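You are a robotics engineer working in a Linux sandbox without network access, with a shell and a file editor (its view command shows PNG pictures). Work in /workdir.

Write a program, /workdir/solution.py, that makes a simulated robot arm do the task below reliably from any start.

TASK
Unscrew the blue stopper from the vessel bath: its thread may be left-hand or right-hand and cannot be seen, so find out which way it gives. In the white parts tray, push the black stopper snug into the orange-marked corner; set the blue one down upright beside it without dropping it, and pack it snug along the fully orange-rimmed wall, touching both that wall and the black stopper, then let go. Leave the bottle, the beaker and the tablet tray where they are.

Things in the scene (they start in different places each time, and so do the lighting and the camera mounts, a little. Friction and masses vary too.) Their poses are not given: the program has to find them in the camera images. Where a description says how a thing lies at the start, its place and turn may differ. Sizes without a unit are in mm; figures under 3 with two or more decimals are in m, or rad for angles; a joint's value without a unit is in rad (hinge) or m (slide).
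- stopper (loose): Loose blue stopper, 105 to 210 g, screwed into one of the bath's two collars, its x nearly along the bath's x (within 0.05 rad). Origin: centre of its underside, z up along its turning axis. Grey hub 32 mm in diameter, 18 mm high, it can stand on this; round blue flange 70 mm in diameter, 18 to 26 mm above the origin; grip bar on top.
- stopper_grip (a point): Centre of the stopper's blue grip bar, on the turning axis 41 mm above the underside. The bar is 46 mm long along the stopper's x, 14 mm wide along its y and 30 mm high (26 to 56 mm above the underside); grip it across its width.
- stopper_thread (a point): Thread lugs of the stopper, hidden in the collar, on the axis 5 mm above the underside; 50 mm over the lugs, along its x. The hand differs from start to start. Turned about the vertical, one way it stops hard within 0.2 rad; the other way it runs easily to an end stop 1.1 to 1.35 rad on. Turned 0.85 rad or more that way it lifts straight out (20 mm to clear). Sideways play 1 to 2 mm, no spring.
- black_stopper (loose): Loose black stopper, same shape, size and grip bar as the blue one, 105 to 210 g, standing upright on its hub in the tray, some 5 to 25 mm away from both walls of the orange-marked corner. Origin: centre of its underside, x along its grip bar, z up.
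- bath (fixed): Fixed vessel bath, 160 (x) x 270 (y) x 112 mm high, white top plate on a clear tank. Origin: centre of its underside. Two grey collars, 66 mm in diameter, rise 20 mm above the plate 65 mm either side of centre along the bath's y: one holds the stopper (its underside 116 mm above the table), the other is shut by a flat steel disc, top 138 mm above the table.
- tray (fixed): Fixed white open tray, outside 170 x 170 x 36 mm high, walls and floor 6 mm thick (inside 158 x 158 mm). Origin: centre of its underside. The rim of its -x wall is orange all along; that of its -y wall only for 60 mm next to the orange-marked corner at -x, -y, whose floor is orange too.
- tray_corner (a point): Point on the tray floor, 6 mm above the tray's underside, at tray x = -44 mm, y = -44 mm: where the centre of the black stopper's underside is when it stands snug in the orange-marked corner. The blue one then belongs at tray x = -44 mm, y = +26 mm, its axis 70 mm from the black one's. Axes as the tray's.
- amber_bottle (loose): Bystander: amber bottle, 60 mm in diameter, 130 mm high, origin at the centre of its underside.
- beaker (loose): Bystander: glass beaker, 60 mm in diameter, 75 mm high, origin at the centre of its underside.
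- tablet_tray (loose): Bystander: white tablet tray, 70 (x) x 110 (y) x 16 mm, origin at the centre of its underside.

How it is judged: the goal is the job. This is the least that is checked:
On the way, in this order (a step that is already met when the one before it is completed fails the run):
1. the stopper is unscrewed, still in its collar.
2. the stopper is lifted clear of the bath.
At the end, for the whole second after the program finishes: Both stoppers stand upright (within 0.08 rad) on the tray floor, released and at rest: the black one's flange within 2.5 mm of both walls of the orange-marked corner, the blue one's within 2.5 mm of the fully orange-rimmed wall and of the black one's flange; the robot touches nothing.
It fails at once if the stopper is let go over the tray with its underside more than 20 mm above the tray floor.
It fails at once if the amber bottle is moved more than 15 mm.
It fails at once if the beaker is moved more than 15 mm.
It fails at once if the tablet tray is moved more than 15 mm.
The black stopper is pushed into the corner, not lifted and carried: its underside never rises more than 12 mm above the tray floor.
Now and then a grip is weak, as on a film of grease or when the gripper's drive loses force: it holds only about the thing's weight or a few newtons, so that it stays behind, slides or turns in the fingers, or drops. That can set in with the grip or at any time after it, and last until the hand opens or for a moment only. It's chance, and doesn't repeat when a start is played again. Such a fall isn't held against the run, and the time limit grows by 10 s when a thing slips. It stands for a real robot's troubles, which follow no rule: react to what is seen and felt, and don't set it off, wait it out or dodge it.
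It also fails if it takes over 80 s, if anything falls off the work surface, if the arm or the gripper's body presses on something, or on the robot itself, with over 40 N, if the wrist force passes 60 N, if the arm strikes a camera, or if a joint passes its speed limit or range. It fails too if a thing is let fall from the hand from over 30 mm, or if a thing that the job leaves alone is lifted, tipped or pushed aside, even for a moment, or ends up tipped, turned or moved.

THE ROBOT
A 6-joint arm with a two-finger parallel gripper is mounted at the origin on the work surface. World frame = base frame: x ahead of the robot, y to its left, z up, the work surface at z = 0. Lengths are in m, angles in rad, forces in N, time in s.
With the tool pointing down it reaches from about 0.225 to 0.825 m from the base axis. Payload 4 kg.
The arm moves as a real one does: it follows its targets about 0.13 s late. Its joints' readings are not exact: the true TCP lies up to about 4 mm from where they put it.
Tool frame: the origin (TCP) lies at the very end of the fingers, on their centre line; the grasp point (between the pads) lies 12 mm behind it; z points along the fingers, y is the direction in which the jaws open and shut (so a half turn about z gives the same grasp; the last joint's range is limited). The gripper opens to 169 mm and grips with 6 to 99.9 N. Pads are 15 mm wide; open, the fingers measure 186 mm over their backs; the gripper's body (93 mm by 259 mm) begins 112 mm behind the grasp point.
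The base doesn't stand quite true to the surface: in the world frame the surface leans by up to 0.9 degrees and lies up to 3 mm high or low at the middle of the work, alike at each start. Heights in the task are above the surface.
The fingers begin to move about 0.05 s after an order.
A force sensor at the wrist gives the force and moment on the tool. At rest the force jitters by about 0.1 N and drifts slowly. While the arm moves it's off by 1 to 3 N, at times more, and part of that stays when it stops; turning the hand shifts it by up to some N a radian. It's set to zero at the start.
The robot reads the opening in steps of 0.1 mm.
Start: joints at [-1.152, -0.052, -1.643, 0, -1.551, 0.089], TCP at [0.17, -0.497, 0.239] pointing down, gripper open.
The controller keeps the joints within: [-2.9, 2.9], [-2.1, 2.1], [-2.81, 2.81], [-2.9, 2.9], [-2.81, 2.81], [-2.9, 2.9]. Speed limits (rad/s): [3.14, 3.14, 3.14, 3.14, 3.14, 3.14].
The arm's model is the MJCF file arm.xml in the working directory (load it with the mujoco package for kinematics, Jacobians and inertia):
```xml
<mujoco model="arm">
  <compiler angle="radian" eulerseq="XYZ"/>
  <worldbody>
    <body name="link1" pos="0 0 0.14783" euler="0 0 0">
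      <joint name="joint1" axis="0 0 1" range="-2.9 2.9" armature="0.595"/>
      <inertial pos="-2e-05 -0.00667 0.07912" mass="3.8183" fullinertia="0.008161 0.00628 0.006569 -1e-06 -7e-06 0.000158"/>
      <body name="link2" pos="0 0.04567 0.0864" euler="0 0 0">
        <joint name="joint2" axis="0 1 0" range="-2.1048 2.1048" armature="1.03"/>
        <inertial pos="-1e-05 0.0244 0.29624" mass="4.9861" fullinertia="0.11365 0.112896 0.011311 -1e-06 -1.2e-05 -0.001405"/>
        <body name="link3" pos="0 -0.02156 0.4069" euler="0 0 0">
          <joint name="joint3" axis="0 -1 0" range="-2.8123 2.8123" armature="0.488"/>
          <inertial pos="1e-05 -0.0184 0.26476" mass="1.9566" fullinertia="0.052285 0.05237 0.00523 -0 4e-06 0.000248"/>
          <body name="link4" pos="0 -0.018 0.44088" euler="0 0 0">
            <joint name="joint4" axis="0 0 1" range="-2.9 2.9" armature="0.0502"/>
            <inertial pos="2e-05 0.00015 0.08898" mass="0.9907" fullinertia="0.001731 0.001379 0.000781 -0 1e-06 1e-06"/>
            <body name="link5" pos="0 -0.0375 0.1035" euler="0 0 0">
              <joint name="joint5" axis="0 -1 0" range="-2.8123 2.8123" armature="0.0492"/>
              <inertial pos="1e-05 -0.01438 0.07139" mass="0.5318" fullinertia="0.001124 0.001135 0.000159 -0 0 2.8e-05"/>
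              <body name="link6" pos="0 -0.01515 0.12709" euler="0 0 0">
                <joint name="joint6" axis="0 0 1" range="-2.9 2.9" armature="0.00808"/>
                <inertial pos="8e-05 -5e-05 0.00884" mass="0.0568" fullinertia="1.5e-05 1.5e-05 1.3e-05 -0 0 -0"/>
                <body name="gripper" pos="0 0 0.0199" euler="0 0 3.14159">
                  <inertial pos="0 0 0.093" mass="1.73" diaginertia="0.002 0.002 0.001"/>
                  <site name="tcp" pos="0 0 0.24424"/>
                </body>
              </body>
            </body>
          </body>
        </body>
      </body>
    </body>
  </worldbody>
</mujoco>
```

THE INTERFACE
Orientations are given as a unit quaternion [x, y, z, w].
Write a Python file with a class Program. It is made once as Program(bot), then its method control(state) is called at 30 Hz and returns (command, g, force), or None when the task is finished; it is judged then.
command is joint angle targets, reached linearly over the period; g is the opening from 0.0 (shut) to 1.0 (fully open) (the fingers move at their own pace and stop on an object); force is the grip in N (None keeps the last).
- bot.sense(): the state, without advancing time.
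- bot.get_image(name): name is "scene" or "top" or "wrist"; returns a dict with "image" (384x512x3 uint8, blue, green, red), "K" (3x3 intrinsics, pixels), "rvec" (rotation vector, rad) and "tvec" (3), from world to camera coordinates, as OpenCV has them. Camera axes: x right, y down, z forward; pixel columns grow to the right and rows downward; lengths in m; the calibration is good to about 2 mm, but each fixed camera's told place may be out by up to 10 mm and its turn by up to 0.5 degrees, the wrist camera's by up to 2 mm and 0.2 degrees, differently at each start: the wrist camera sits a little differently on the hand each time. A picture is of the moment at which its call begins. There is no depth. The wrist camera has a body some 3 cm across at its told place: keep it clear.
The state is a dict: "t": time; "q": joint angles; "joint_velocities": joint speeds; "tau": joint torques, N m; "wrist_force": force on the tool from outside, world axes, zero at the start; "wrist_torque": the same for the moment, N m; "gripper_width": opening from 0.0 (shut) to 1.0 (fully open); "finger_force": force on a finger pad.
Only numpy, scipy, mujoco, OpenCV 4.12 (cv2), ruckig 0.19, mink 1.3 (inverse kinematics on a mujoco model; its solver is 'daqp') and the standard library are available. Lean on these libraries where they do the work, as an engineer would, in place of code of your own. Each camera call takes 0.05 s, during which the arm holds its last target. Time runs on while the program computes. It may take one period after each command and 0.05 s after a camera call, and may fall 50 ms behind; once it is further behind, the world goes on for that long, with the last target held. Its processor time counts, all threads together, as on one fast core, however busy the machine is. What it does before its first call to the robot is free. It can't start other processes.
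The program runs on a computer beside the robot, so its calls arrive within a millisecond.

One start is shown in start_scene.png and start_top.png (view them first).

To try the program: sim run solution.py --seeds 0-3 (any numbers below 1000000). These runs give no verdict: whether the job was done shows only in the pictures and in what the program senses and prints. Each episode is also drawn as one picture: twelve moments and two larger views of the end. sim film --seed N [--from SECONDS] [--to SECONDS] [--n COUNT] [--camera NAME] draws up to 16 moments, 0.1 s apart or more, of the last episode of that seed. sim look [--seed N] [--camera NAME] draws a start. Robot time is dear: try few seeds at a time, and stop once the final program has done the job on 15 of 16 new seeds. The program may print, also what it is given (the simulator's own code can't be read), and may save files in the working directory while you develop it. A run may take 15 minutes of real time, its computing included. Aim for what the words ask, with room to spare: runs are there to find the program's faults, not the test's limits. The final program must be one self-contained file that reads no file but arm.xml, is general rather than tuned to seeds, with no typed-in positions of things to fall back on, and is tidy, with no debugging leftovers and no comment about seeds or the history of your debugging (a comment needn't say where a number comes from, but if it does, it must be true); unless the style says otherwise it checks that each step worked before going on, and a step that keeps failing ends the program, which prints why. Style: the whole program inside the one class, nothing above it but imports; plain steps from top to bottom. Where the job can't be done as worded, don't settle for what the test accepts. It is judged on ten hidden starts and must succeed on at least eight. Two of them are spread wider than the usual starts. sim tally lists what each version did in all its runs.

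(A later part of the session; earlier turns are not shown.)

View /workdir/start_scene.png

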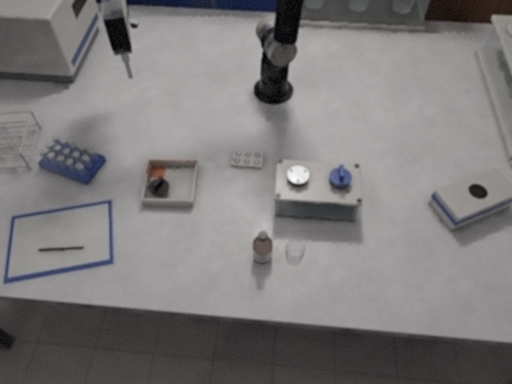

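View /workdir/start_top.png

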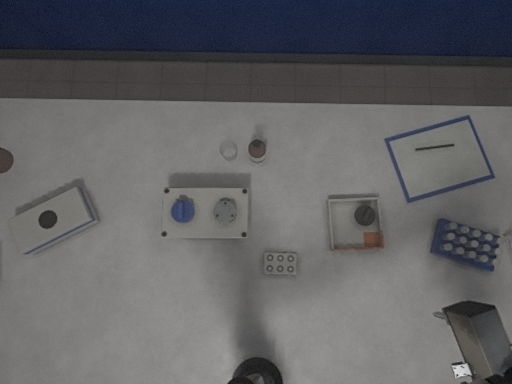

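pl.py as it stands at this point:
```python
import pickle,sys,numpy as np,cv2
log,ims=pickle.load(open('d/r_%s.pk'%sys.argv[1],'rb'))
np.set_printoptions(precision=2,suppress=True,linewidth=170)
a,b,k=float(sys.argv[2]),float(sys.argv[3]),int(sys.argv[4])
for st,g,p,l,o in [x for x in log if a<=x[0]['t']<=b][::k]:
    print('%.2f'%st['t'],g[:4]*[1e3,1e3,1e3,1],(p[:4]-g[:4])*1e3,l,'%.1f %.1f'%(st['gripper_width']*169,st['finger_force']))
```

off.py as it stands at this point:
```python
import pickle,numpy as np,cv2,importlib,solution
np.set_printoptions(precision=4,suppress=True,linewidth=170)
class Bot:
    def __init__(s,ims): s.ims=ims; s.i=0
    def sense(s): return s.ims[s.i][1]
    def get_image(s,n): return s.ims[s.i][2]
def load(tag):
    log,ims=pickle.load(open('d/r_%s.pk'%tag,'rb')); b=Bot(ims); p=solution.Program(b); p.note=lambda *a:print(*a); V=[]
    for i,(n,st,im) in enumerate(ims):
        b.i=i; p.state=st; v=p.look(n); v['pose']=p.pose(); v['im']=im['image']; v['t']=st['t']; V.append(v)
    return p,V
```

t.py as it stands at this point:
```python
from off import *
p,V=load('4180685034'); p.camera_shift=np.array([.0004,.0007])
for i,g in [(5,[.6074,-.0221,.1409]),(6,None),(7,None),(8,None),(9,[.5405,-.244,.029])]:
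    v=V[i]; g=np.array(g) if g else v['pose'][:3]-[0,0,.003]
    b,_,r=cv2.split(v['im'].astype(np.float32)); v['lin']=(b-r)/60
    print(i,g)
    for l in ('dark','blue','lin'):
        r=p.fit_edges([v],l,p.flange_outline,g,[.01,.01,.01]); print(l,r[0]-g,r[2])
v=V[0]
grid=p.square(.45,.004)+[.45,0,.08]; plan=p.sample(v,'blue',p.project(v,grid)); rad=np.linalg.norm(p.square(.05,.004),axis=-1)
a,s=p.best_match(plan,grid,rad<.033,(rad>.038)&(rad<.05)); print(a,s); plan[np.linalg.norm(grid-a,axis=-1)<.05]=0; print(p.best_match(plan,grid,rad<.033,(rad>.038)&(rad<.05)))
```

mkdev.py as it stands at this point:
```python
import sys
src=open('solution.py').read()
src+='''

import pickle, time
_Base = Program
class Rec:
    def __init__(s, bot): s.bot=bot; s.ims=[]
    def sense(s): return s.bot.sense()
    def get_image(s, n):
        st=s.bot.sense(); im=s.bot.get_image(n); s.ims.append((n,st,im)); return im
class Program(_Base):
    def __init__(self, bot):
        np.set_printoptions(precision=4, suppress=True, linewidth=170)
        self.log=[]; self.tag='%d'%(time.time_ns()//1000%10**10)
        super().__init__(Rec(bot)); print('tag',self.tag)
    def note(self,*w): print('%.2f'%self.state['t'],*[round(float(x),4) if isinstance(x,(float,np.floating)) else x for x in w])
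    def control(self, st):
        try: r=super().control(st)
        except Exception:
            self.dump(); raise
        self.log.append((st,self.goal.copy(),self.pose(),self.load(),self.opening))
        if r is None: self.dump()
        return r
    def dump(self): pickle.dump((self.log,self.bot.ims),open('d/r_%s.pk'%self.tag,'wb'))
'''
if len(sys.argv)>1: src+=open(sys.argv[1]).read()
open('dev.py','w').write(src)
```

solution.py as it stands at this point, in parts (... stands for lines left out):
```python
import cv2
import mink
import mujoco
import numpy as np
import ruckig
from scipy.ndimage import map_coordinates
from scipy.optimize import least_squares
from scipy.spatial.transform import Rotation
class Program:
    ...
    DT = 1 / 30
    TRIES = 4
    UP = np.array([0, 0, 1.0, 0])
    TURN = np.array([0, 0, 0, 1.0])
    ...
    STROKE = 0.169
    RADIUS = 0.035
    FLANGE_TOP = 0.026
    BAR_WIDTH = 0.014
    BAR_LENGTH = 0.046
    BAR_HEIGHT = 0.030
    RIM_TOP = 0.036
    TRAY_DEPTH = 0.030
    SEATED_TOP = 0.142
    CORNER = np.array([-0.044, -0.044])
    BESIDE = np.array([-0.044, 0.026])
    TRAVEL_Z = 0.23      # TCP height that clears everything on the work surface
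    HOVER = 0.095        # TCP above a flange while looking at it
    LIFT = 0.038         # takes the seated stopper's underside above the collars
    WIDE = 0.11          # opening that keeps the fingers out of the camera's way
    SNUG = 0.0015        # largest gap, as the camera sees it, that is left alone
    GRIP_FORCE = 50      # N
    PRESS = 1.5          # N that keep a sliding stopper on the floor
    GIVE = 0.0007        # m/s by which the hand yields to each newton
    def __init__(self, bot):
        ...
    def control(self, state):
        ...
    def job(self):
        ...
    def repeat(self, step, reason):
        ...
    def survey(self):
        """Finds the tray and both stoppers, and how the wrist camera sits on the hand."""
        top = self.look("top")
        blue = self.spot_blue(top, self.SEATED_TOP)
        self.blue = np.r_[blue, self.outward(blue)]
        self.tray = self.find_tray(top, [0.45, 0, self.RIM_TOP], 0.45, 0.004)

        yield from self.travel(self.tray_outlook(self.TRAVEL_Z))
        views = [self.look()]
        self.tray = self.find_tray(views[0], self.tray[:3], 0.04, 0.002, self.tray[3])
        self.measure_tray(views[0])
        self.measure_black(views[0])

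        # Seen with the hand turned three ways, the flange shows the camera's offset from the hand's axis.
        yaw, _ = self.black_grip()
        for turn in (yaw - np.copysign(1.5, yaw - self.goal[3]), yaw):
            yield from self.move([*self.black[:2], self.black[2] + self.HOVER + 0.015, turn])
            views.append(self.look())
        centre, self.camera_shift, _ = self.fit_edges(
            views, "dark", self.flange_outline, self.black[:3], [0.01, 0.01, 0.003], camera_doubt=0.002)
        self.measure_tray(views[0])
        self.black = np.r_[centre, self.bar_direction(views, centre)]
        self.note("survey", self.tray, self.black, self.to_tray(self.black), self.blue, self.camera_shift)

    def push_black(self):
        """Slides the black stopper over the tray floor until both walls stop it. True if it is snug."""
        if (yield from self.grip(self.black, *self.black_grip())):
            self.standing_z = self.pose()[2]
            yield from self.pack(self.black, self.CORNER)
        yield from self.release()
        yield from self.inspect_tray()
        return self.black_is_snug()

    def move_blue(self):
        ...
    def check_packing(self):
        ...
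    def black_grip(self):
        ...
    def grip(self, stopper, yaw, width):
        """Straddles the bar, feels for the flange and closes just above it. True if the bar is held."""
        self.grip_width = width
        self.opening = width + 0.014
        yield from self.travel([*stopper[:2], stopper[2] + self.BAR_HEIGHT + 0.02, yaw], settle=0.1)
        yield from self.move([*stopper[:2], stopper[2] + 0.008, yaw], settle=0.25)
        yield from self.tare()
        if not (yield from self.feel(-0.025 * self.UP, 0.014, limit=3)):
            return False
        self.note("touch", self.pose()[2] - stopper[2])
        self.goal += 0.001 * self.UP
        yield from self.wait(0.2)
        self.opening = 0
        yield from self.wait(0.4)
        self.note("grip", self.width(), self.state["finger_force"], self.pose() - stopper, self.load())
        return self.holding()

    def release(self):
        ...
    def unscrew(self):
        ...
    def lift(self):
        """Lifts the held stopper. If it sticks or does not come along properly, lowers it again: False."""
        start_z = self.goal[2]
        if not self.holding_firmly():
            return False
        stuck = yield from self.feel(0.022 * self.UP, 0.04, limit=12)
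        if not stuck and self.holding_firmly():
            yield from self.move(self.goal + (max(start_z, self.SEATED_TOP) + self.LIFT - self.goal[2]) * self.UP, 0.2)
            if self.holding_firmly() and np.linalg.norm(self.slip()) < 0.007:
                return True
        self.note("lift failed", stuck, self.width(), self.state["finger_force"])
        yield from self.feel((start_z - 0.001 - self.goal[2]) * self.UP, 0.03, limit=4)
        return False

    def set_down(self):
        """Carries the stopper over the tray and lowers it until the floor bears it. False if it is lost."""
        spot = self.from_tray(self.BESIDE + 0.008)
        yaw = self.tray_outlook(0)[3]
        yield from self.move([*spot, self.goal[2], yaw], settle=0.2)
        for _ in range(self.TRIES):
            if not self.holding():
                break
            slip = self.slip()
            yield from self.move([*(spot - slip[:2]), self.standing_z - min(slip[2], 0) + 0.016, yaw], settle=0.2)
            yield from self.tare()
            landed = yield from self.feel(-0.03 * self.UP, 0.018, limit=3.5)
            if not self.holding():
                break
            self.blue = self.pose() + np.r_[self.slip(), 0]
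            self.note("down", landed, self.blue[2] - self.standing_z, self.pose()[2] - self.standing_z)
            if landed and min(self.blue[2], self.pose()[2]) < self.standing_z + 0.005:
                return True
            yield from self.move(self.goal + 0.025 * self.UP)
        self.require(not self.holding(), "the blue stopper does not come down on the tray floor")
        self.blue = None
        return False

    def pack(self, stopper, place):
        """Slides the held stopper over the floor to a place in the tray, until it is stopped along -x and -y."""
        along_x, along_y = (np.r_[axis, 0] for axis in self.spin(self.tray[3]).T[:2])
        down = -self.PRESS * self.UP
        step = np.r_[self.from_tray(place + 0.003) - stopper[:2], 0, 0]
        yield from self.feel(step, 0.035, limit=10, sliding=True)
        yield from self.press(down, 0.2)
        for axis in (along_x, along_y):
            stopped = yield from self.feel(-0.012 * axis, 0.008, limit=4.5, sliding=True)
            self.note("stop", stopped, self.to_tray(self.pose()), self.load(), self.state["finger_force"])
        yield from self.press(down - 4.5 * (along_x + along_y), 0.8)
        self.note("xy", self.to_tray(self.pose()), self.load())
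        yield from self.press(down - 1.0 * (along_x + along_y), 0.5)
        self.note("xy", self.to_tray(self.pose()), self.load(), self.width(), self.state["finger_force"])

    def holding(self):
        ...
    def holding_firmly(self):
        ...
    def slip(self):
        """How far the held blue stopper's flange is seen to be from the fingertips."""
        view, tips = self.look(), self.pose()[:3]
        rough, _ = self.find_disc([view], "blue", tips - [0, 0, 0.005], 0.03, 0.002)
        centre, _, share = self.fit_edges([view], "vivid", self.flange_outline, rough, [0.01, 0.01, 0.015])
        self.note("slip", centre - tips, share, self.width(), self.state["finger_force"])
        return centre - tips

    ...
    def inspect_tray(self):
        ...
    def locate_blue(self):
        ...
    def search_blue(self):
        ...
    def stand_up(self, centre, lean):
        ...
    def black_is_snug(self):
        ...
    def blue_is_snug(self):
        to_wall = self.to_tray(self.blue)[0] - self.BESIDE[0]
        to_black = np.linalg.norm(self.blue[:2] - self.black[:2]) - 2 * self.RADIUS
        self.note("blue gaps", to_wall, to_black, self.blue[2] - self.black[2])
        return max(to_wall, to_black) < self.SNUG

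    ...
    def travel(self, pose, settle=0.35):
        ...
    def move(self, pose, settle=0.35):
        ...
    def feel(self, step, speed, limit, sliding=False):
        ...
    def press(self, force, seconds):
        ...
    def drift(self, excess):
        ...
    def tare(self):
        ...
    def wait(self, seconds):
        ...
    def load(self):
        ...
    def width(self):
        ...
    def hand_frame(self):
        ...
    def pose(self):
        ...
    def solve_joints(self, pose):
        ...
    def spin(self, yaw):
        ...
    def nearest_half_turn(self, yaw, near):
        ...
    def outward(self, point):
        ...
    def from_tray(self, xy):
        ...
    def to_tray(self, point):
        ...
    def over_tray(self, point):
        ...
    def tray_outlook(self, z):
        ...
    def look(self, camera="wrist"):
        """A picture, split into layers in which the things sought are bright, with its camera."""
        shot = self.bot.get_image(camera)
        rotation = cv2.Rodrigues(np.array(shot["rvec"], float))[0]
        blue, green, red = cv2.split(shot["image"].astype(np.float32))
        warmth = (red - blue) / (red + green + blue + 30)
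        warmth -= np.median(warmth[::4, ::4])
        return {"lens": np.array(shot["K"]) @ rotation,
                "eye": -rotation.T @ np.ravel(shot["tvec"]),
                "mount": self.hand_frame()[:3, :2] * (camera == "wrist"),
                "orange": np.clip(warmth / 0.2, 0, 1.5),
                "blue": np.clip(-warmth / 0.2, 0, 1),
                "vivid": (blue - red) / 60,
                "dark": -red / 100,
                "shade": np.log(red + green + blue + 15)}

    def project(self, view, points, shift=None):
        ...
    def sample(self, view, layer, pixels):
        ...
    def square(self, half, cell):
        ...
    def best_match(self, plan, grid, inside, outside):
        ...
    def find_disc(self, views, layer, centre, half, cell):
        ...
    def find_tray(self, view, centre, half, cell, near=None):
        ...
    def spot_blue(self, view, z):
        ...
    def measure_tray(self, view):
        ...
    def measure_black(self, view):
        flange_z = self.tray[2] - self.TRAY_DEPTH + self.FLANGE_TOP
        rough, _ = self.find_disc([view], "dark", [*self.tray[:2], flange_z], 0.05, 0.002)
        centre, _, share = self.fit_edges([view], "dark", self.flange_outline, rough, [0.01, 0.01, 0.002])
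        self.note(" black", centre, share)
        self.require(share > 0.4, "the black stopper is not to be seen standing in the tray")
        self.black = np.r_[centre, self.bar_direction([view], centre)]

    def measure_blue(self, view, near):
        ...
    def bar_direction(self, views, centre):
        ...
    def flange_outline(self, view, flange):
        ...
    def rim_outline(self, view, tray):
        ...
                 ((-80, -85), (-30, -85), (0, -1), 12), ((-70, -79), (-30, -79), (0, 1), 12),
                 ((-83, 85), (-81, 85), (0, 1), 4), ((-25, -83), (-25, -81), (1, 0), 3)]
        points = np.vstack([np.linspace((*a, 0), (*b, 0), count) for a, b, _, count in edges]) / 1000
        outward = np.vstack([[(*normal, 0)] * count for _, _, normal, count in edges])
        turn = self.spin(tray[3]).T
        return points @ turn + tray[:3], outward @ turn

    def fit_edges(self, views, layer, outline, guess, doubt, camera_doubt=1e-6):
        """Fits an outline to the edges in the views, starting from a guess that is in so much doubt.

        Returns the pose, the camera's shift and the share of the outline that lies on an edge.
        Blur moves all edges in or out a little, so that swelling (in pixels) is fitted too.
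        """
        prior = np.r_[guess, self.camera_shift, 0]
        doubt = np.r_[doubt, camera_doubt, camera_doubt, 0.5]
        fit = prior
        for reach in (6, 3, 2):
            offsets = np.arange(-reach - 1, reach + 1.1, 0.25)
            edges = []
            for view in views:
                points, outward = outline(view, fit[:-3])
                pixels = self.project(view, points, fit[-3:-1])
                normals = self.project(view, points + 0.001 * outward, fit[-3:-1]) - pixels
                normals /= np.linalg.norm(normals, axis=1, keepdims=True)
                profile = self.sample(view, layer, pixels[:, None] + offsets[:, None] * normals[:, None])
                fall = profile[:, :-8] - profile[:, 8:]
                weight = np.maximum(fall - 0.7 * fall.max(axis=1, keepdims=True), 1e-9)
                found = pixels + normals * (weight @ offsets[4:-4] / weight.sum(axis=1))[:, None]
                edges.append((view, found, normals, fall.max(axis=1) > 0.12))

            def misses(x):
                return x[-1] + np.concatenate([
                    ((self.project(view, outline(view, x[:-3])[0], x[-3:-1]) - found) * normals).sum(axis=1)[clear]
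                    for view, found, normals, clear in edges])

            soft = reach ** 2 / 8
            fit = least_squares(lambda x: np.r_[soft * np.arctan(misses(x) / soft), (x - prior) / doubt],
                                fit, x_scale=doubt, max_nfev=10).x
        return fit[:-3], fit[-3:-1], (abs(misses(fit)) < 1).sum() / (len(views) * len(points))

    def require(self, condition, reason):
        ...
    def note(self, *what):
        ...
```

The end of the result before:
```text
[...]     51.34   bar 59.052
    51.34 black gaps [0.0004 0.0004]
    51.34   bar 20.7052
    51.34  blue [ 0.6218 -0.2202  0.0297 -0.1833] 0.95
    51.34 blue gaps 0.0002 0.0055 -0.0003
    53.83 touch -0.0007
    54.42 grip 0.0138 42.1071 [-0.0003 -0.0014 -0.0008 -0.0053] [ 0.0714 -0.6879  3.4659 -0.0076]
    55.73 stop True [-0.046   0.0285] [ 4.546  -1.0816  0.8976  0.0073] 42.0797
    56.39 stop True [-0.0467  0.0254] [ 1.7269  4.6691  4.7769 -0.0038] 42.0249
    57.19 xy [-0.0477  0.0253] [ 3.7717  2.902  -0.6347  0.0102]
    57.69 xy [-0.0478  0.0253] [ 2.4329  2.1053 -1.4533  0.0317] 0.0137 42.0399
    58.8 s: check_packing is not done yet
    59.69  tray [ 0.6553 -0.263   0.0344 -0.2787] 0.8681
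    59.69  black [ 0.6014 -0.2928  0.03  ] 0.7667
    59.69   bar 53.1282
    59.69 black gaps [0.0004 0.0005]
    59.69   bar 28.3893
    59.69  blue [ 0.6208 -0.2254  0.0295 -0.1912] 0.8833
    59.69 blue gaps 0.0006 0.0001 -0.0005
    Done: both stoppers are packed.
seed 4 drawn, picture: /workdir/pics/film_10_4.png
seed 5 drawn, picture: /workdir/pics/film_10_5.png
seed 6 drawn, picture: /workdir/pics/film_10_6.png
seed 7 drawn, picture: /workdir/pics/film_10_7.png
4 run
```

```bash
cd /workdir; python pl.py 4423458349 40.9 41.9 1; python pl.py 4423517548 7.3 8.4 2; cat > t.py <<'E'
from off import *
I=[]
for tag,ii in (('4423457203',[1]),('4423517548',[4,6]),('4423458349',[-3,-2,-1])):
    p,V=load(tag)
    for i in ii: I.append(cv2.resize(V[i]['im'][90:250,170:370],None,fx=2.5,fy=2.5,interpolation=cv2.INTER_CUBIC))
cv2.imwrite('m.png',np.vstack([np.hstack(I[:3]),np.hstack(I[3:])]))
E
python t.py
```

View /workdir/m.png

```text
40.92 [ 619.93 -225.86   28.9    -0.28] [-0.11 -0.12 -0.01 -0.21] [ 6.4   1.39 -0.76  0.01] 13.7 50.2
40.96 [ 620.06 -225.85   28.85   -0.28] [-0.23 -0.13  0.05 -0.24] [ 6.61  1.23 -0.73  0.01] 13.7 50.2
40.99 [ 620.18 -225.83   28.79   -0.28] [-0.35 -0.14  0.11 -0.23] [ 6.42  1.21 -0.99  0.01] 13.7 50.2
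41.02 [ 620.3  -225.82   28.73   -0.28] [-0.47 -0.15  0.18 -0.22] [ 6.29  1.31 -1.31  0.02] 13.7 50.2
41.06 [ 620.42 -225.81   28.66   -0.28] [-0.59 -0.16  0.24 -0.2 ] [ 6.39  1.2  -1.25  0.01] 13.7 50.2
41.09 [ 620.53 -225.81   28.6    -0.28] [-0.7  -0.16  0.31 -0.17] [ 6.1   0.81 -1.24  0.01] 13.7 50.2
41.12 [ 620.64 -225.8    28.54   -0.28] [-0.81 -0.17  0.37 -0.09] [ 6.16  1.   -1.16  0.01] 13.7 50.2
41.16 [ 620.76 -225.79   28.51   -0.28] [-0.92 -0.17  0.39 -0.08] [6.03 0.86 0.13 0.  ] 13.7 50.3
41.19 [ 620.76 -225.79   28.51   -0.28] [-0.92 -0.17  0.37 -0.07] [6.14 0.74 1.14 0.02] 13.7 50.3
41.23 [ 620.76 -225.79   28.51   -0.28] [-0.91 -0.17  0.37 -0.05] [5.58 1.33 1.38 0.01] 13.7 50.4
41.26 [ 620.76 -225.79   28.51   -0.28] [-1.   -0.28  0.37 -0.57] [3.12 0.25 3.6  0.01] 14.5 1.9
41.29 [ 620.76 -225.79   28.51   -0.28] [-1.67 -1.28  0.41 -1.31] [ 0.18 -1.96  3.53 -0.01] 19.1 1.5
41.33 [ 620.76 -225.79   28.51   -0.28] [-2.23 -2.28  0.42 -1.79] [-0.01 -1.41  4.29  0.01] 23.6 2.0
41.36 [ 620.76 -225.79   28.51   -0.28] [-2.58 -3.33  0.42 -3.55] [ 0.48 -0.55  3.62 -0.02] 25.8 2.1
41.39 [ 620.76 -225.79   28.51   -0.28] [-2.63 -3.66  0.43 -3.28] [-0.05 -2.48  5.26 -0.01] 26.8 2.6
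41.42 [ 620.76 -225.79   28.51   -0.28] [-2.5  -3.35  0.43 -1.66] [-0.55 -2.81  5.34  0.  ] 27.4 2.4
41.46 [ 620.76 -225.79   28.51   -0.28] [-2.49 -3.42  0.43 -0.45] [-0.02 -1.49  4.73 -0.  ] 27.7 2.5
41.49 [ 620.76 -225.79   28.51   -0.28] [-2.48 -3.43  0.43  0.22] [-0.16 -2.19  5.13  0.01] 27.8 2.6
41.52 [ 620.76 -225.79   28.56   -0.28] [-2.45 -3.36  0.38  0.49] [-0.4  -1.68  4.93  0.01] 27.9 2.6
41.56 [ 620.76 -225.79   28.9    -0.28] [-2.44 -3.33  0.03  0.54] [-0.81 -2.16  5.21  0.01] 27.9 2.6
41.59 [ 620.76 -225.79   29.84   -0.28] [-2.43 -3.31 -0.9   0.58] [-0.85 -2.16  4.88 -0.  ] 27.9 2.6
41.62 [ 620.76 -225.79   31.67   -0.28] [-2.42 -3.28 -2.72  0.6 ] [-0.62 -1.81  4.74  0.01] 27.9 2.4
41.66 [ 620.76 -225.79   34.58   -0.28] [-2.42 -3.22 -5.62  0.66] [-0.83 -1.61  3.47  0.  ] 27.9 1.8
41.69 [ 620.76 -225.79   38.61   -0.28] [-2.34 -2.91 -9.61  0.52] [-0.28 -1.41  1.03 -0.  ] 28.0 0.7
41.73 [ 620.76 -225.79   43.75   -0.28] [ -2.4   -2.12 -14.61   0.14] [ 0.59 -0.39 -1.12 -0.  ] 28.0 0.0
41.76 [ 620.76 -225.79   49.99   -0.28] [ -2.81  -1.17 -20.26   0.18] [ 0.49 -0.29 -2.08  0.03] 28.0 0.0
41.79 [ 620.76 -225.79   57.19   -0.28] [ -3.17  -0.27 -25.89   0.58] [ 0.78 -0.08 -2.67  0.02] 28.0 0.0
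41.83 [ 620.76 -225.79   65.06   -0.28] [ -3.43   0.58 -30.75   1.23] [ 0.1  -0.28 -2.8   0.  ] 28.0 0.0
41.86 [ 620.76 -225.79   73.3    -0.28] [ -3.54   1.39 -34.52   2.08] [ 0.56  0.02 -3.05  0.02] 28.0 0.0
41.89 [ 620.76 -225.79   81.62   -0.28] [ -3.34   2.15 -37.08   3.05] [-0.33 -0.26 -2.33  0.02] 28.0 0.0
7.30 [ 438.24 -127.99   30.65    0.27] [-0.01 -0.09  2.14  0.1 ] [-0.41  0.16 -0.15  0.01] 28.0 0.0
7.37 [ 438.24 -127.99   29.72    0.27] [-0.02 -0.09  2.12  0.11] [-0.05  0.42 -0.13  0.  ] 28.0 0.0
7.43 [ 438.24 -127.99   28.78    0.27] [-0.02 -0.09  2.12  0.1 ] [-0.18  0.32  0.18  0.02] 28.0 0.0
7.50 [ 438.24 -127.99   27.85    0.27] [-0.02 -0.09  2.11  0.11] [ 0.34  0.56  0.12 -0.02] 28.0 0.0
7.57 [ 438.24 -127.99   30.57    0.27] [-0.01 -0.06 -1.02  0.19] [-1.56  1.93  8.14  0.02] 28.0 4.0
7.63 [ 438.24 -127.99   30.57    0.27] [-0.   -0.04 -1.02  0.19] [-1.46  2.22  7.78  0.03] 28.0 3.8
7.70 [ 438.24 -127.99   30.57    0.27] [-0.01 -0.03 -1.03  0.18] [-1.53  2.23  7.72  0.02] 28.0 4.0
7.77 [ 438.24 -127.99   30.57    0.27] [-0.03 -0.03 -1.03  0.18] [-1.11  2.16  7.31  0.02] 28.0 3.7
7.83 [ 438.24 -127.99   30.57    0.27] [-0.12  0.32 -1.05 -0.21] [-1.26  4.01  7.79  0.  ] 22.6 4.1
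7.90 [ 438.24 -127.99   30.57    0.27] [ 0.71 -1.   -1.06 -3.67] [0.3  1.27 6.26 0.02] 13.7 49.9
7.97 [ 438.24 -127.99   30.57    0.27] [ 0.67 -1.06 -1.04 -6.31] [ 0.1   0.23  5.18 -0.  ] 13.7 50.2
8.03 [ 438.24 -127.99   30.57    0.27] [ 0.66 -1.07 -1.05 -6.85] [-0.36  0.39  5.32 -0.01] 13.7 50.2
8.10 [ 438.24 -127.99   30.57    0.27] [ 0.66 -1.07 -1.05 -6.85] [-0.09  0.53  5.37  0.01] 13.7 50.2
8.17 [ 436.77 -129.79   30.75    0.27] [ 2.13  0.74 -1.23 -6.86] [-0.19  0.47  5.48 -0.01] 13.7 50.2
8.23 [ 435.29 -131.6    30.84    0.27] [ 3.59  2.55 -1.28 -6.86] [-0.1   0.42  1.72 -0.  ] 13.7 50.0
8.30 [ 433.82 -133.41   30.76    0.27] [ 4.69  3.65 -1.14 -4.36] [ 0.68  0.46 -0.62 -0.01] 13.7 50.1
8.37 [ 432.35 -135.22   30.65    0.27] [ 4.26  3.98 -1.05 -3.4 ] [ 0.46  0.4  -1.25 -0.01] 13.7 50.1
```

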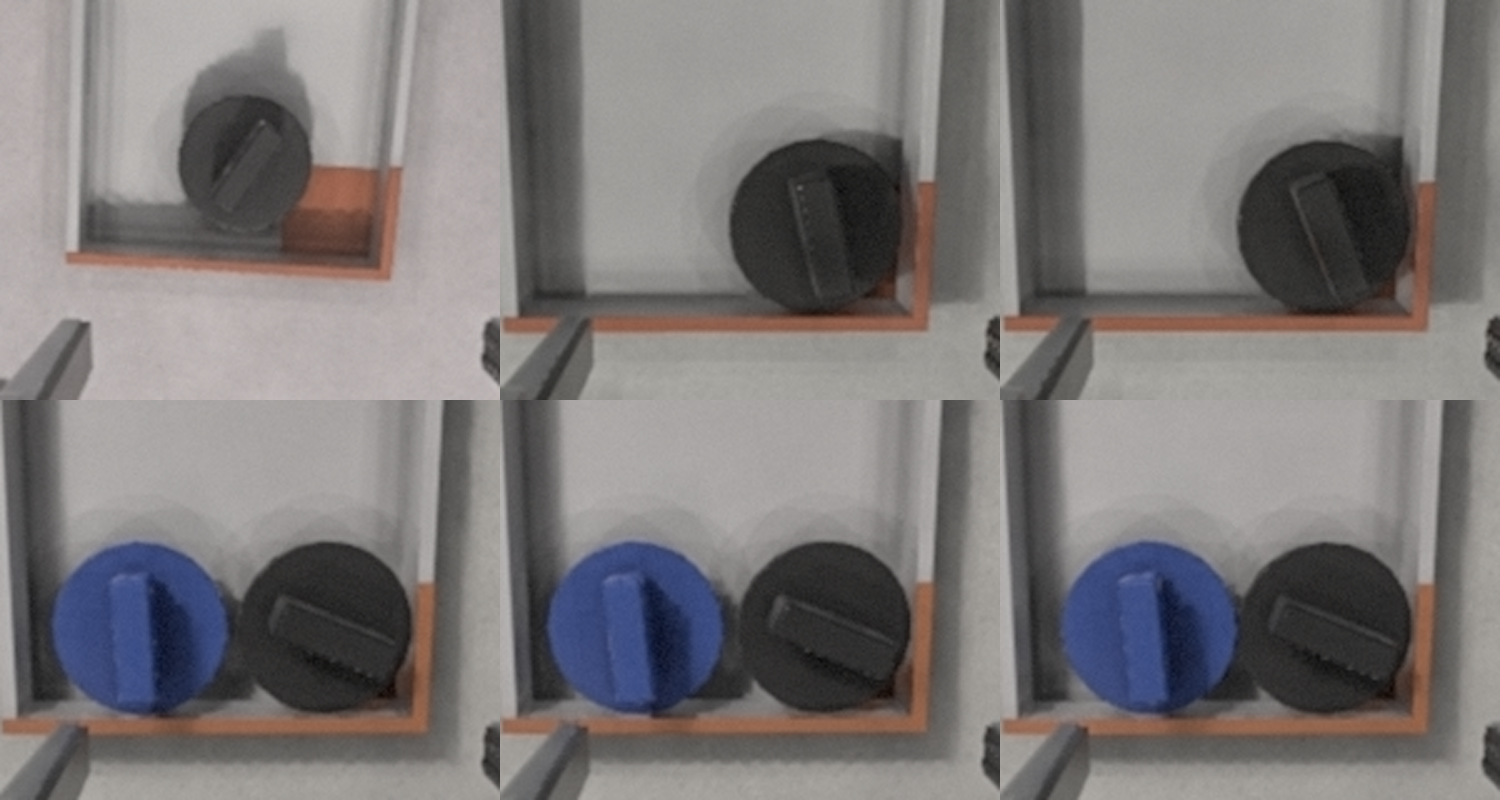

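```bash
cd /workdir; cat > ed.py <<'E'
s=open('solution.py').read()
def R(a,b):
    global s
    assert s.count(a)==1,(s.count(a),a); s=s.replace(a,b)
R('''    LIFT =''','''    TIP_GAP = 0.004      # fingertips above the flange, so that they do not drag it as they open
    LIFT =''')
R('''        self.goal += 0.001 * self.UP
        yield from self.wait(0.2)
''','''        clear_z = self.goal[2] + self.TIP_GAP
        self.goal += self.TIP_GAP * self.UP
        for _ in range(30):
            if self.pose()[2] > clear_z - 0.0015:
                break
            yield
''')
R('''        yield from self.press(down - 1.0 * (along_x + along_y), 0.5)''','''        yield from self.press(-1.0 * (along_x + along_y), 0.5)''')
R('''            self.standing_z = self.pose()[2]
''','''            self.standing_z = self.goal[2] - self.TIP_GAP
''')
R('''if landed and min(self.blue[2], self.pose()[2]) < self.standing_z + 0.005:''','''if landed and min(self.blue[2], self.pose()[2] - self.TIP_GAP) < self.standing_z + 0.005:''')
R("self.standing_z - min(slip[2], 0) + 0.016","self.standing_z - min(slip[2], -self.TIP_GAP) + 0.016")
R("np.linalg.norm(self.slip()) < 0.007","np.linalg.norm(self.slip() + [0, 0, self.TIP_GAP]) < 0.007")
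R('''        rough, _ = self.find_disc([view], "blue", tips - [0, 0, 0.005], 0.03, 0.002)
''','''        rough, _ = self.find_disc([view], "blue", tips - [0, 0, self.TIP_GAP], 0.03, 0.002)
''')
R('''        centre, _, share = self.fit_edges([view], "dark", self.flange_outline, rough, [0.01, 0.01, 0.002])
''','''        # Shadows pull the rough place aside; the true one has an edge nearly all the way round.
        points, outward = self.flange_outline(view, rough)
        nudges = self.square(0.014, 0.001).reshape(-1, 1, 3)
        inner, outer = (self.sample(view, "dark", self.project(view, points + nudges + side * outward))
                        for side in (-0.0012, 0.0012))
        rough = rough + nudges[np.tanh((inner - outer) / 0.1).sum(axis=1).argmax(), 0]
        centre, _, share = self.fit_edges([view], "dark", self.flange_outline, rough, [0.01, 0.01, 0.002], reach=2)
''')
R('''[0.01, 0.01, 0.003], camera_doubt=0.002)''','''[0.01, 0.01, 0.003], reach=3, camera_doubt=0.002)''')
R('''doubt, camera_doubt=1e-6):''','''doubt, reach=6, camera_doubt=1e-6):''')
R('''        for reach in (6, 3, 2):
''','''        for reach in (reach, min(reach, 3), 2):
''')
R("fall.max(axis=1) > 0.12","fall.max(axis=1) > 0.08")
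R('''        return {"lens"''','''        light = 0.7 * np.percentile(green[::4, ::4], 70)
        return {"lens"''')
R("(blue - red) / 60","(blue - red) / light")
R("-red / 100","-cv2.GaussianBlur(red, (3, 3), 0.6) / light")
open('solution.py','w').write(s)
E
python ed.py; cat > t.py <<'E'
from off import *
for tag,tr,sh in (('4423457203',[ 0.5893,-0.2683,0.0357,0.004],[0,0]),('4423517548',[0.4567,-0.1049,0.0337,0.1071],[-.0008,0]),('4423457127',[0.6302,-0.2783,0.0327,0.1573],[.0006,.0002]),('4423458349',[0.6543,-0.2628,0.0342,-0.2773],[.0011,.0008])):
    p,V=load(tag); p.camera_shift=np.array(sh,float); print(tag)
    for v in V[1:]:
        p.tray=np.array(tr)
        if not p.over_tray(v['pose']) or v['pose'][2]<.1 or .16<v['pose'][2]<.2: continue
        out=[]; p.note=lambda *a:out.append(a[-1])
        try: p.measure_tray(v); p.measure_black(v)
        except RuntimeError as e: print(e); continue
        print('%.1f'%v['t'],p.to_tray(p.black)-p.CORNER,p.black[2:],np.array(out))
E
python t.py
```

```text
4423457203
1.8 [0.0146 0.0375] [ 0.0311 -0.5438] [ 0.9231  0.7167 29.9906]
4423517548
1.8 [0.0233 0.0232] [0.0293 0.292 ] [ 0.989   1.     43.3023]
3.4 [0.0237 0.0234] [0.0287 0.2742] [ 0.6923  0.9667 13.4306]
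5.1 [0.0235 0.0225] [0.0292 0.2917] [ 0.8462  1.     42.6855]
13.7 [-0.0001  0.004 ] [0.0301 0.3552] [ 0.8901  0.7833 28.8976]
21.9 [-0.0001  0.0036] [0.0303 0.4243] [ 0.8352  0.75   33.8605]
30.4 [-0.0005  0.0006] [0.0309 0.5049] [ 0.8352  0.7167 31.0643]
49.5 [-0.0009 -0.0011] [0.0298 0.5012] [ 0.8352  0.6    29.7125]
4423457127
1.9 [0.0398 0.0696] [ 0.0282 -1.8883] [ 1.      1.     22.2592]
3.0 [0.0395 0.0687] [ 0.0305 -1.9064] [ 0.956   1.     23.1282]
4.8 [0.0395 0.0696] [ 0.03   -1.9407] [ 0.967   1.     29.4798]
16.0 [-0.0014 -0.0006] [ 0.0294 -1.9037] [ 0.956   0.7    24.0424]
40.1 [-0.0007 -0.0003] [ 0.0287 -1.9028] [ 0.9451  0.5167 27.084 ]
4423458349
1.9 [0.0369 0.0654] [0.0299 0.8694] [ 0.989   1.     33.7257]
3.1 [0.0368 0.0649] [0.0304 0.9038] [ 0.9341  1.     43.4407]
4.8 [0.0367 0.0655] [0.0299 0.9041] [ 0.6264  1.     31.8025]
15.2 [0.0005 0.0001] [0.0298 0.9082] [ 0.8901  0.9167 65.6812]
35.0 [0.0004 0.0003] [0.0295 0.908 ] [ 0.9231  0.7667 57.2099]
43.2 [0.0004 0.0004] [0.0302 0.9081] [ 0.8571  0.7833 52.5629]
51.3 [0.0004 0.0003] [0.03   0.8907] [ 0.9121  0.8333 59.6142]
59.7 [0.0004 0.0004] [0.03   0.8908] [ 0.8681  0.7667 54.5019]
```

```bash
cd /workdir; cat > ed.py <<'E'
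s=open('solution.py').read()
def R(a,b):
    global s
    assert s.count(a)==1,(s.count(a),a); s=s.replace(a,b)
R('share > 0.4, "the black','share > 0.3, "the black')
R('''        to_black = np.linalg.norm(self.blue[:2] - self.black[:2]) - 2 * self.RADIUS
''','''        black = np.maximum(self.to_tray(self.black), self.CORNER)  # it cannot be inside the walls
        to_black = np.linalg.norm(self.to_tray(self.blue) - black) - 2 * self.RADIUS
''')
open('solution.py','w').write(s)
E
python ed.py; python mkdev.py; sim run dev.py --seeds 4,5,7,8 > o.txt; grep -vE "  bar| tray \[| black \[" o.txt
```

```text
seed 4: ran (36.13 s, 0.07 s of it while the program computed)
  peaks (forces smoothed over 0.04 s; joint_speed as a share of its limit): {'wrist_N': 9.09, 'joint_speed': 0.81}
  printed:
    tag 4529820725
    0.00 spot [0.514 0.156 0.142] 0.814
    4.82 survey [ 0.589  -0.2688  0.0353  0.0044] [ 0.5598 -0.2759  0.0298 -0.5452] [-0.0293 -0.007 ] [0.514  0.156  0.142  0.2947] [-0.0003  0.0005]
    7.40 touch -0.0015
    8.30 grip 0.0137 49.932 [-0.0006  0.0001  0.0021 -0.0002] [ 0.3736  0.9794 -1.8883 -0.0045]
    10.30 stop True [-0.0457 -0.0411] [ 4.7038 -0.0521 -1.2355  0.0153] 49.9323
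    11.20 stop True [-0.0457 -0.0458] [ 3.5306  5.9705  3.9181 -0.0196] 49.9556
    12.00 xy [-0.0457 -0.0458] [3.748  4.432  2.1915 0.0194]
    12.50 xy [-0.0457 -0.0457] [ 3.4897  1.5236 -2.3689  0.0043] 0.0137 49.9346
    14.73 black gaps [-0.001  -0.0008]
    17.45  blue [ 0.5142  0.1535  0.1398 -0.2859] 1.0
    19.97 touch 0.0022
    20.87 grip 0.0137 49.9125 [-0.0001 -0.0002  0.0057 -0.    ] [ 0.0835 -0.2432 -1.4724  0.0004]
    21.13 turned 0.0836 0.0137 50.1656 [-0.6159  0.6895 -1.4985 -0.4973]
    23.57 turned -1.299 0.0137 50.0946 [-0.4886 -0.2058 -2.0443  0.4031]
    25.27 slip [-0.0004  0.     -0.0069] 0.7333 0.0137 49.9126
    26.92 slip [-0.0002 -0.0004 -0.0061] 0.75 0.0137 49.9123
    29.40 slip [ 0.0001 -0.0001 -0.0054] 0.7333 0.0137 49.9181
    29.40 down True -0.0018 0.0036
    30.65 stop True [-0.0451  0.0287] [ 5.046   1.8359 -0.8369 -0.0188] 49.913
    31.38 stop True [-0.045   0.0247] [ 3.386   4.605   2.1124 -0.0032] 49.919
    32.18 xy [-0.045   0.0247] [3.9116 4.211  2.0921 0.0079]
    32.68 xy [-0.045   0.0248] [3.5451 1.1052 0.8018 0.0197] 0.0137 49.9126
    34.72 black gaps [-0.0011 -0.0009]
    34.72  blue [ 0.5435 -0.245   0.0271 -0.0046] 0.8833
    34.72 blue gaps -0.0005 -0.0004 -0.0005
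    Done: both stoppers are packed.
seed 5: ran (34.73 s, 0.09 s of it while the program computed)
  peaks (forces smoothed over 0.04 s; joint_speed as a share of its limit): {'wrist_N': 11.87, 'joint_speed': 0.73}
  printed:
    tag 4529617393
    0.00 spot [0.558 0.12  0.142] 0.8372
    5.12 survey [ 0.4567 -0.1049  0.0337  0.1071] [ 0.4383 -0.128   0.0286  0.2744] [-0.0208 -0.021 ] [0.558  0.12   0.142  0.2118] [-0.0008 -0.0001]
    7.53 touch 0.001
    8.37 grip 0.0137 49.984 [-0.0003  0.      0.0046 -0.0021] [-0.1279  0.611  -1.126  -0.0106]
    10.00 stop True [-0.0447 -0.0414] [ 5.0901  1.0272 -0.702  -0.0155] 49.9834
    10.70 stop True [-0.0448 -0.0439] [ 4.4129  5.397   3.6445 -0.0503] 49.9904
    11.50 xy [-0.0448 -0.0438] [4.7789 2.4068 0.4183 0.0079]
    12.00 xy [-0.0447 -0.0439] [ 2.8203  4.3117  0.0544 -0.004 ] 0.0137 49.9847
    13.97 black gaps [-0.0005 -0.0006]
    16.25  blue [ 0.5534  0.1206  0.1401 -0.1868] 1.0
    18.67 touch 0.0017
    19.60 grip 0.0137 49.9793 [-0.0002  0.0001  0.0053  0.0002] [ 0.267   0.1052 -1.0878 -0.0194]
    19.97 turned 0.1424 0.0137 50.1539 [-0.3243  0.2391 -1.4149 -0.4074]
    22.40 turned -1.2399 0.0137 50.2325 [ 0.2263  0.7977 -1.0986  0.4153]
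    24.10 slip [-0.0003  0.0001 -0.006 ] 0.7167 0.0137 49.978
    25.65 slip [-0.0003 -0.0002 -0.0061] 0.7167 0.0137 49.9783
    28.10 slip [ 0.0002  0.0001 -0.0044] 0.7167 0.0137 49.9891
    28.10 down True -0.0005 0.0038
    29.32 stop True [-0.0451  0.0285] [ 5.0992  0.8601 -1.1715 -0.0313] 49.9777
    29.95 stop True [-0.045   0.0249] [ 3.3034  5.1363  2.6912 -0.0166] 49.9843
    30.75 xy [-0.045   0.0249] [4.2343 4.4073 2.0413 0.0158]
    31.25 xy [-0.045   0.0251] [ 3.1441  1.4759 -1.0984  0.0191] 0.0137 49.979
    33.28 black gaps [-0.0006 -0.0007]
    33.28  blue [ 0.4099 -0.0832  0.0295  0.0963] 0.8667
    33.28 blue gaps -0.0005 0.0001 -0.0
    Done: both stoppers are packed.
seed 7: ran (36.91 s, 0.11 s of it while the program computed)
  peaks (forces smoothed over 0.04 s; joint_speed as a share of its limit): {'wrist_N': 9.42, 'joint_speed': 0.6}
  printed:
    tag 4529636996
    0.00 spot [0.47  0.26  0.142] 0.851
    4.75 survey [ 0.6542 -0.2627  0.0341 -0.2768] [ 0.6534 -0.2405  0.0295  0.9215] [-0.0069  0.0212] [0.47   0.26   0.142  0.5053] [0.0011 0.0009]
    7.36 touch -0.0007
    8.32 grip 0.0137 49.9284 [-0.0006  0.0002  0.0029  0.0008] [ 0.2302 -0.6446 -2.0261 -0.0081]
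    11.03 stop True [-0.0426 -0.0412] [ 4.7064 -0.8803 -1.9303 -0.0107] 49.9302
    11.62 stop True [-0.0425 -0.0438] [ 4.5031  4.0586  4.2455 -0.0657] 49.9398
    12.43 xy [-0.0425 -0.0437] [ 4.8574  2.8818  3.1464 -0.0111]
    12.93 xy [-0.0426 -0.0437] [ 5.2123  0.0021 -2.6156 -0.0117] 0.0137 49.9317
    15.53 black gaps [0.0005 0.0003]
    18.46  blue [ 0.4664  0.2624  0.1412 -0.1681] 1.0
    21.07 touch 0.0017
    21.98 grip 0.0137 49.9518 [0.0001 0.0001 0.0053 0.0002] [-0.017   0.0924 -1.4519  0.0177]
    22.24 turned 0.0853 0.0137 50.288 [-0.5238  0.5195 -1.1351 -0.5976]
    24.68 turned -1.2961 0.0137 50.0644 [ 0.1447 -0.4471 -1.2516  0.3098]
    26.38 slip [-0.0001 -0.     -0.0047] 0.7333 0.0137 49.952
    28.23 slip [ 0.0001 -0.0002 -0.0045] 0.7167 0.0137 49.9513
    30.64 slip [ 0.0002  0.     -0.0033] 0.7167 0.0137 49.9565
    30.64 down True 0.0 0.0034
    31.59 stop True [-0.0439  0.0286] [ 4.4117 -1.208  -1.5049 -0.0009] 49.952
    32.26 stop True [-0.044   0.0255] [ 6.6248  3.086   0.7187 -0.0451] 49.9561
    33.06 xy [-0.0439  0.0256] [5.468  1.262  1.1814 0.0103]
    33.56 xy [-0.0438  0.0256] [ 1.678   2.6939  1.9966 -0.0157] 0.0137 49.9526
    35.56 black gaps [0.0006 0.0005]
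    35.56  blue [ 0.6203 -0.2253  0.0295 -0.2961] 0.9167
    35.56 blue gaps 0.0003 0.0001 -0.0005
    Done: both stoppers are packed.
seed 8: ran (35.3 s, 0.1 s of it while the program computed)
  peaks (forces smoothed over 0.04 s; joint_speed as a share of its limit): {'wrist_N': 8.13, 'joint_speed': 0.57}
  printed:
    tag 4530077914
    0.00 spot [0.506 0.2   0.142] 0.875
    4.70 survey [ 0.5688 -0.2321  0.0344 -0.2913] [ 0.5443 -0.2274  0.0297  0.5816] [-0.0249 -0.0026] [0.506  0.2    0.142  0.3764] [0.0011 0.0008]
    7.25 touch -0.0009
    8.15 grip 0.0137 49.9745 [-0.0003  0.0001  0.0026 -0.0018] [-0.0688 -0.5585 -1.8294  0.0008]
    10.08 stop True [-0.0442 -0.0412] [ 4.496  -1.7959 -1.3454 -0.001 ] 49.9768
    10.92 stop True [-0.0442 -0.0454] [ 7.0274  2.6374  3.1981 -0.0574] 49.9756
    11.72 xy [-0.0441 -0.0454] [ 4.0848  2.0504  3.4249 -0.0221]
    12.22 xy [-0.0441 -0.0454] [ 3.2994  3.4968  1.8059 -0.0316] 0.0137 49.9748
    14.65 black gaps [-0.0009 -0.0011]
    17.33  blue [0.502  0.2063 0.1409 0.198 ] 1.0
    19.65 touch 0.0017
    20.55 grip 0.0137 49.9387 [-0.0002 -0.0001  0.0052  0.0002] [ 0.16   -0.7977 -2.2737 -0.0029]
    22.82 turned 1.2833 0.0137 50.1819 [ 1.448   1.2868 -2.9597 -0.5284]
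    24.52 slip [ 0.0001  0.0001 -0.0054] 0.7667 0.0137 49.939
    26.20 slip [ 0.0001 -0.0003 -0.0046] 0.75 0.0137 49.9387
    28.58 slip [ 0.0002 -0.0002 -0.0039] 0.75 0.0137 49.9448
    28.58 down True -0.0002 0.0037
    29.80 stop True [-0.0453  0.0284] [ 4.6668 -1.8893 -1.1239  0.0004] 49.9388
    30.60 stop True [-0.0453  0.025 ] [ 6.1861  3.0678  1.2436 -0.0491] 49.9388
    31.40 xy [-0.0452  0.025 ] [ 4.1808  2.2061  3.1468 -0.0085]
    31.90 xy [-0.0452  0.025 ] [ 4.2935  2.4666  0.911  -0.0046] 0.0137 49.9426
    33.90 black gaps [-0.0008 -0.0016]
    33.90  blue [ 0.5333 -0.1953  0.0288 -0.2813] 0.9167
    33.90 blue gaps -0.0001 -0.0002 0.0001
    Done: both stoppers are packed.
seed 4 drawn, picture: /workdir/pics/film_14_4.png
seed 5 drawn, picture: /workdir/pics/film_14_5.png
seed 7 drawn, picture: /workdir/pics/film_14_7.png
seed 8 drawn, picture: /workdir/pics/film_14_8.png
4 run
```

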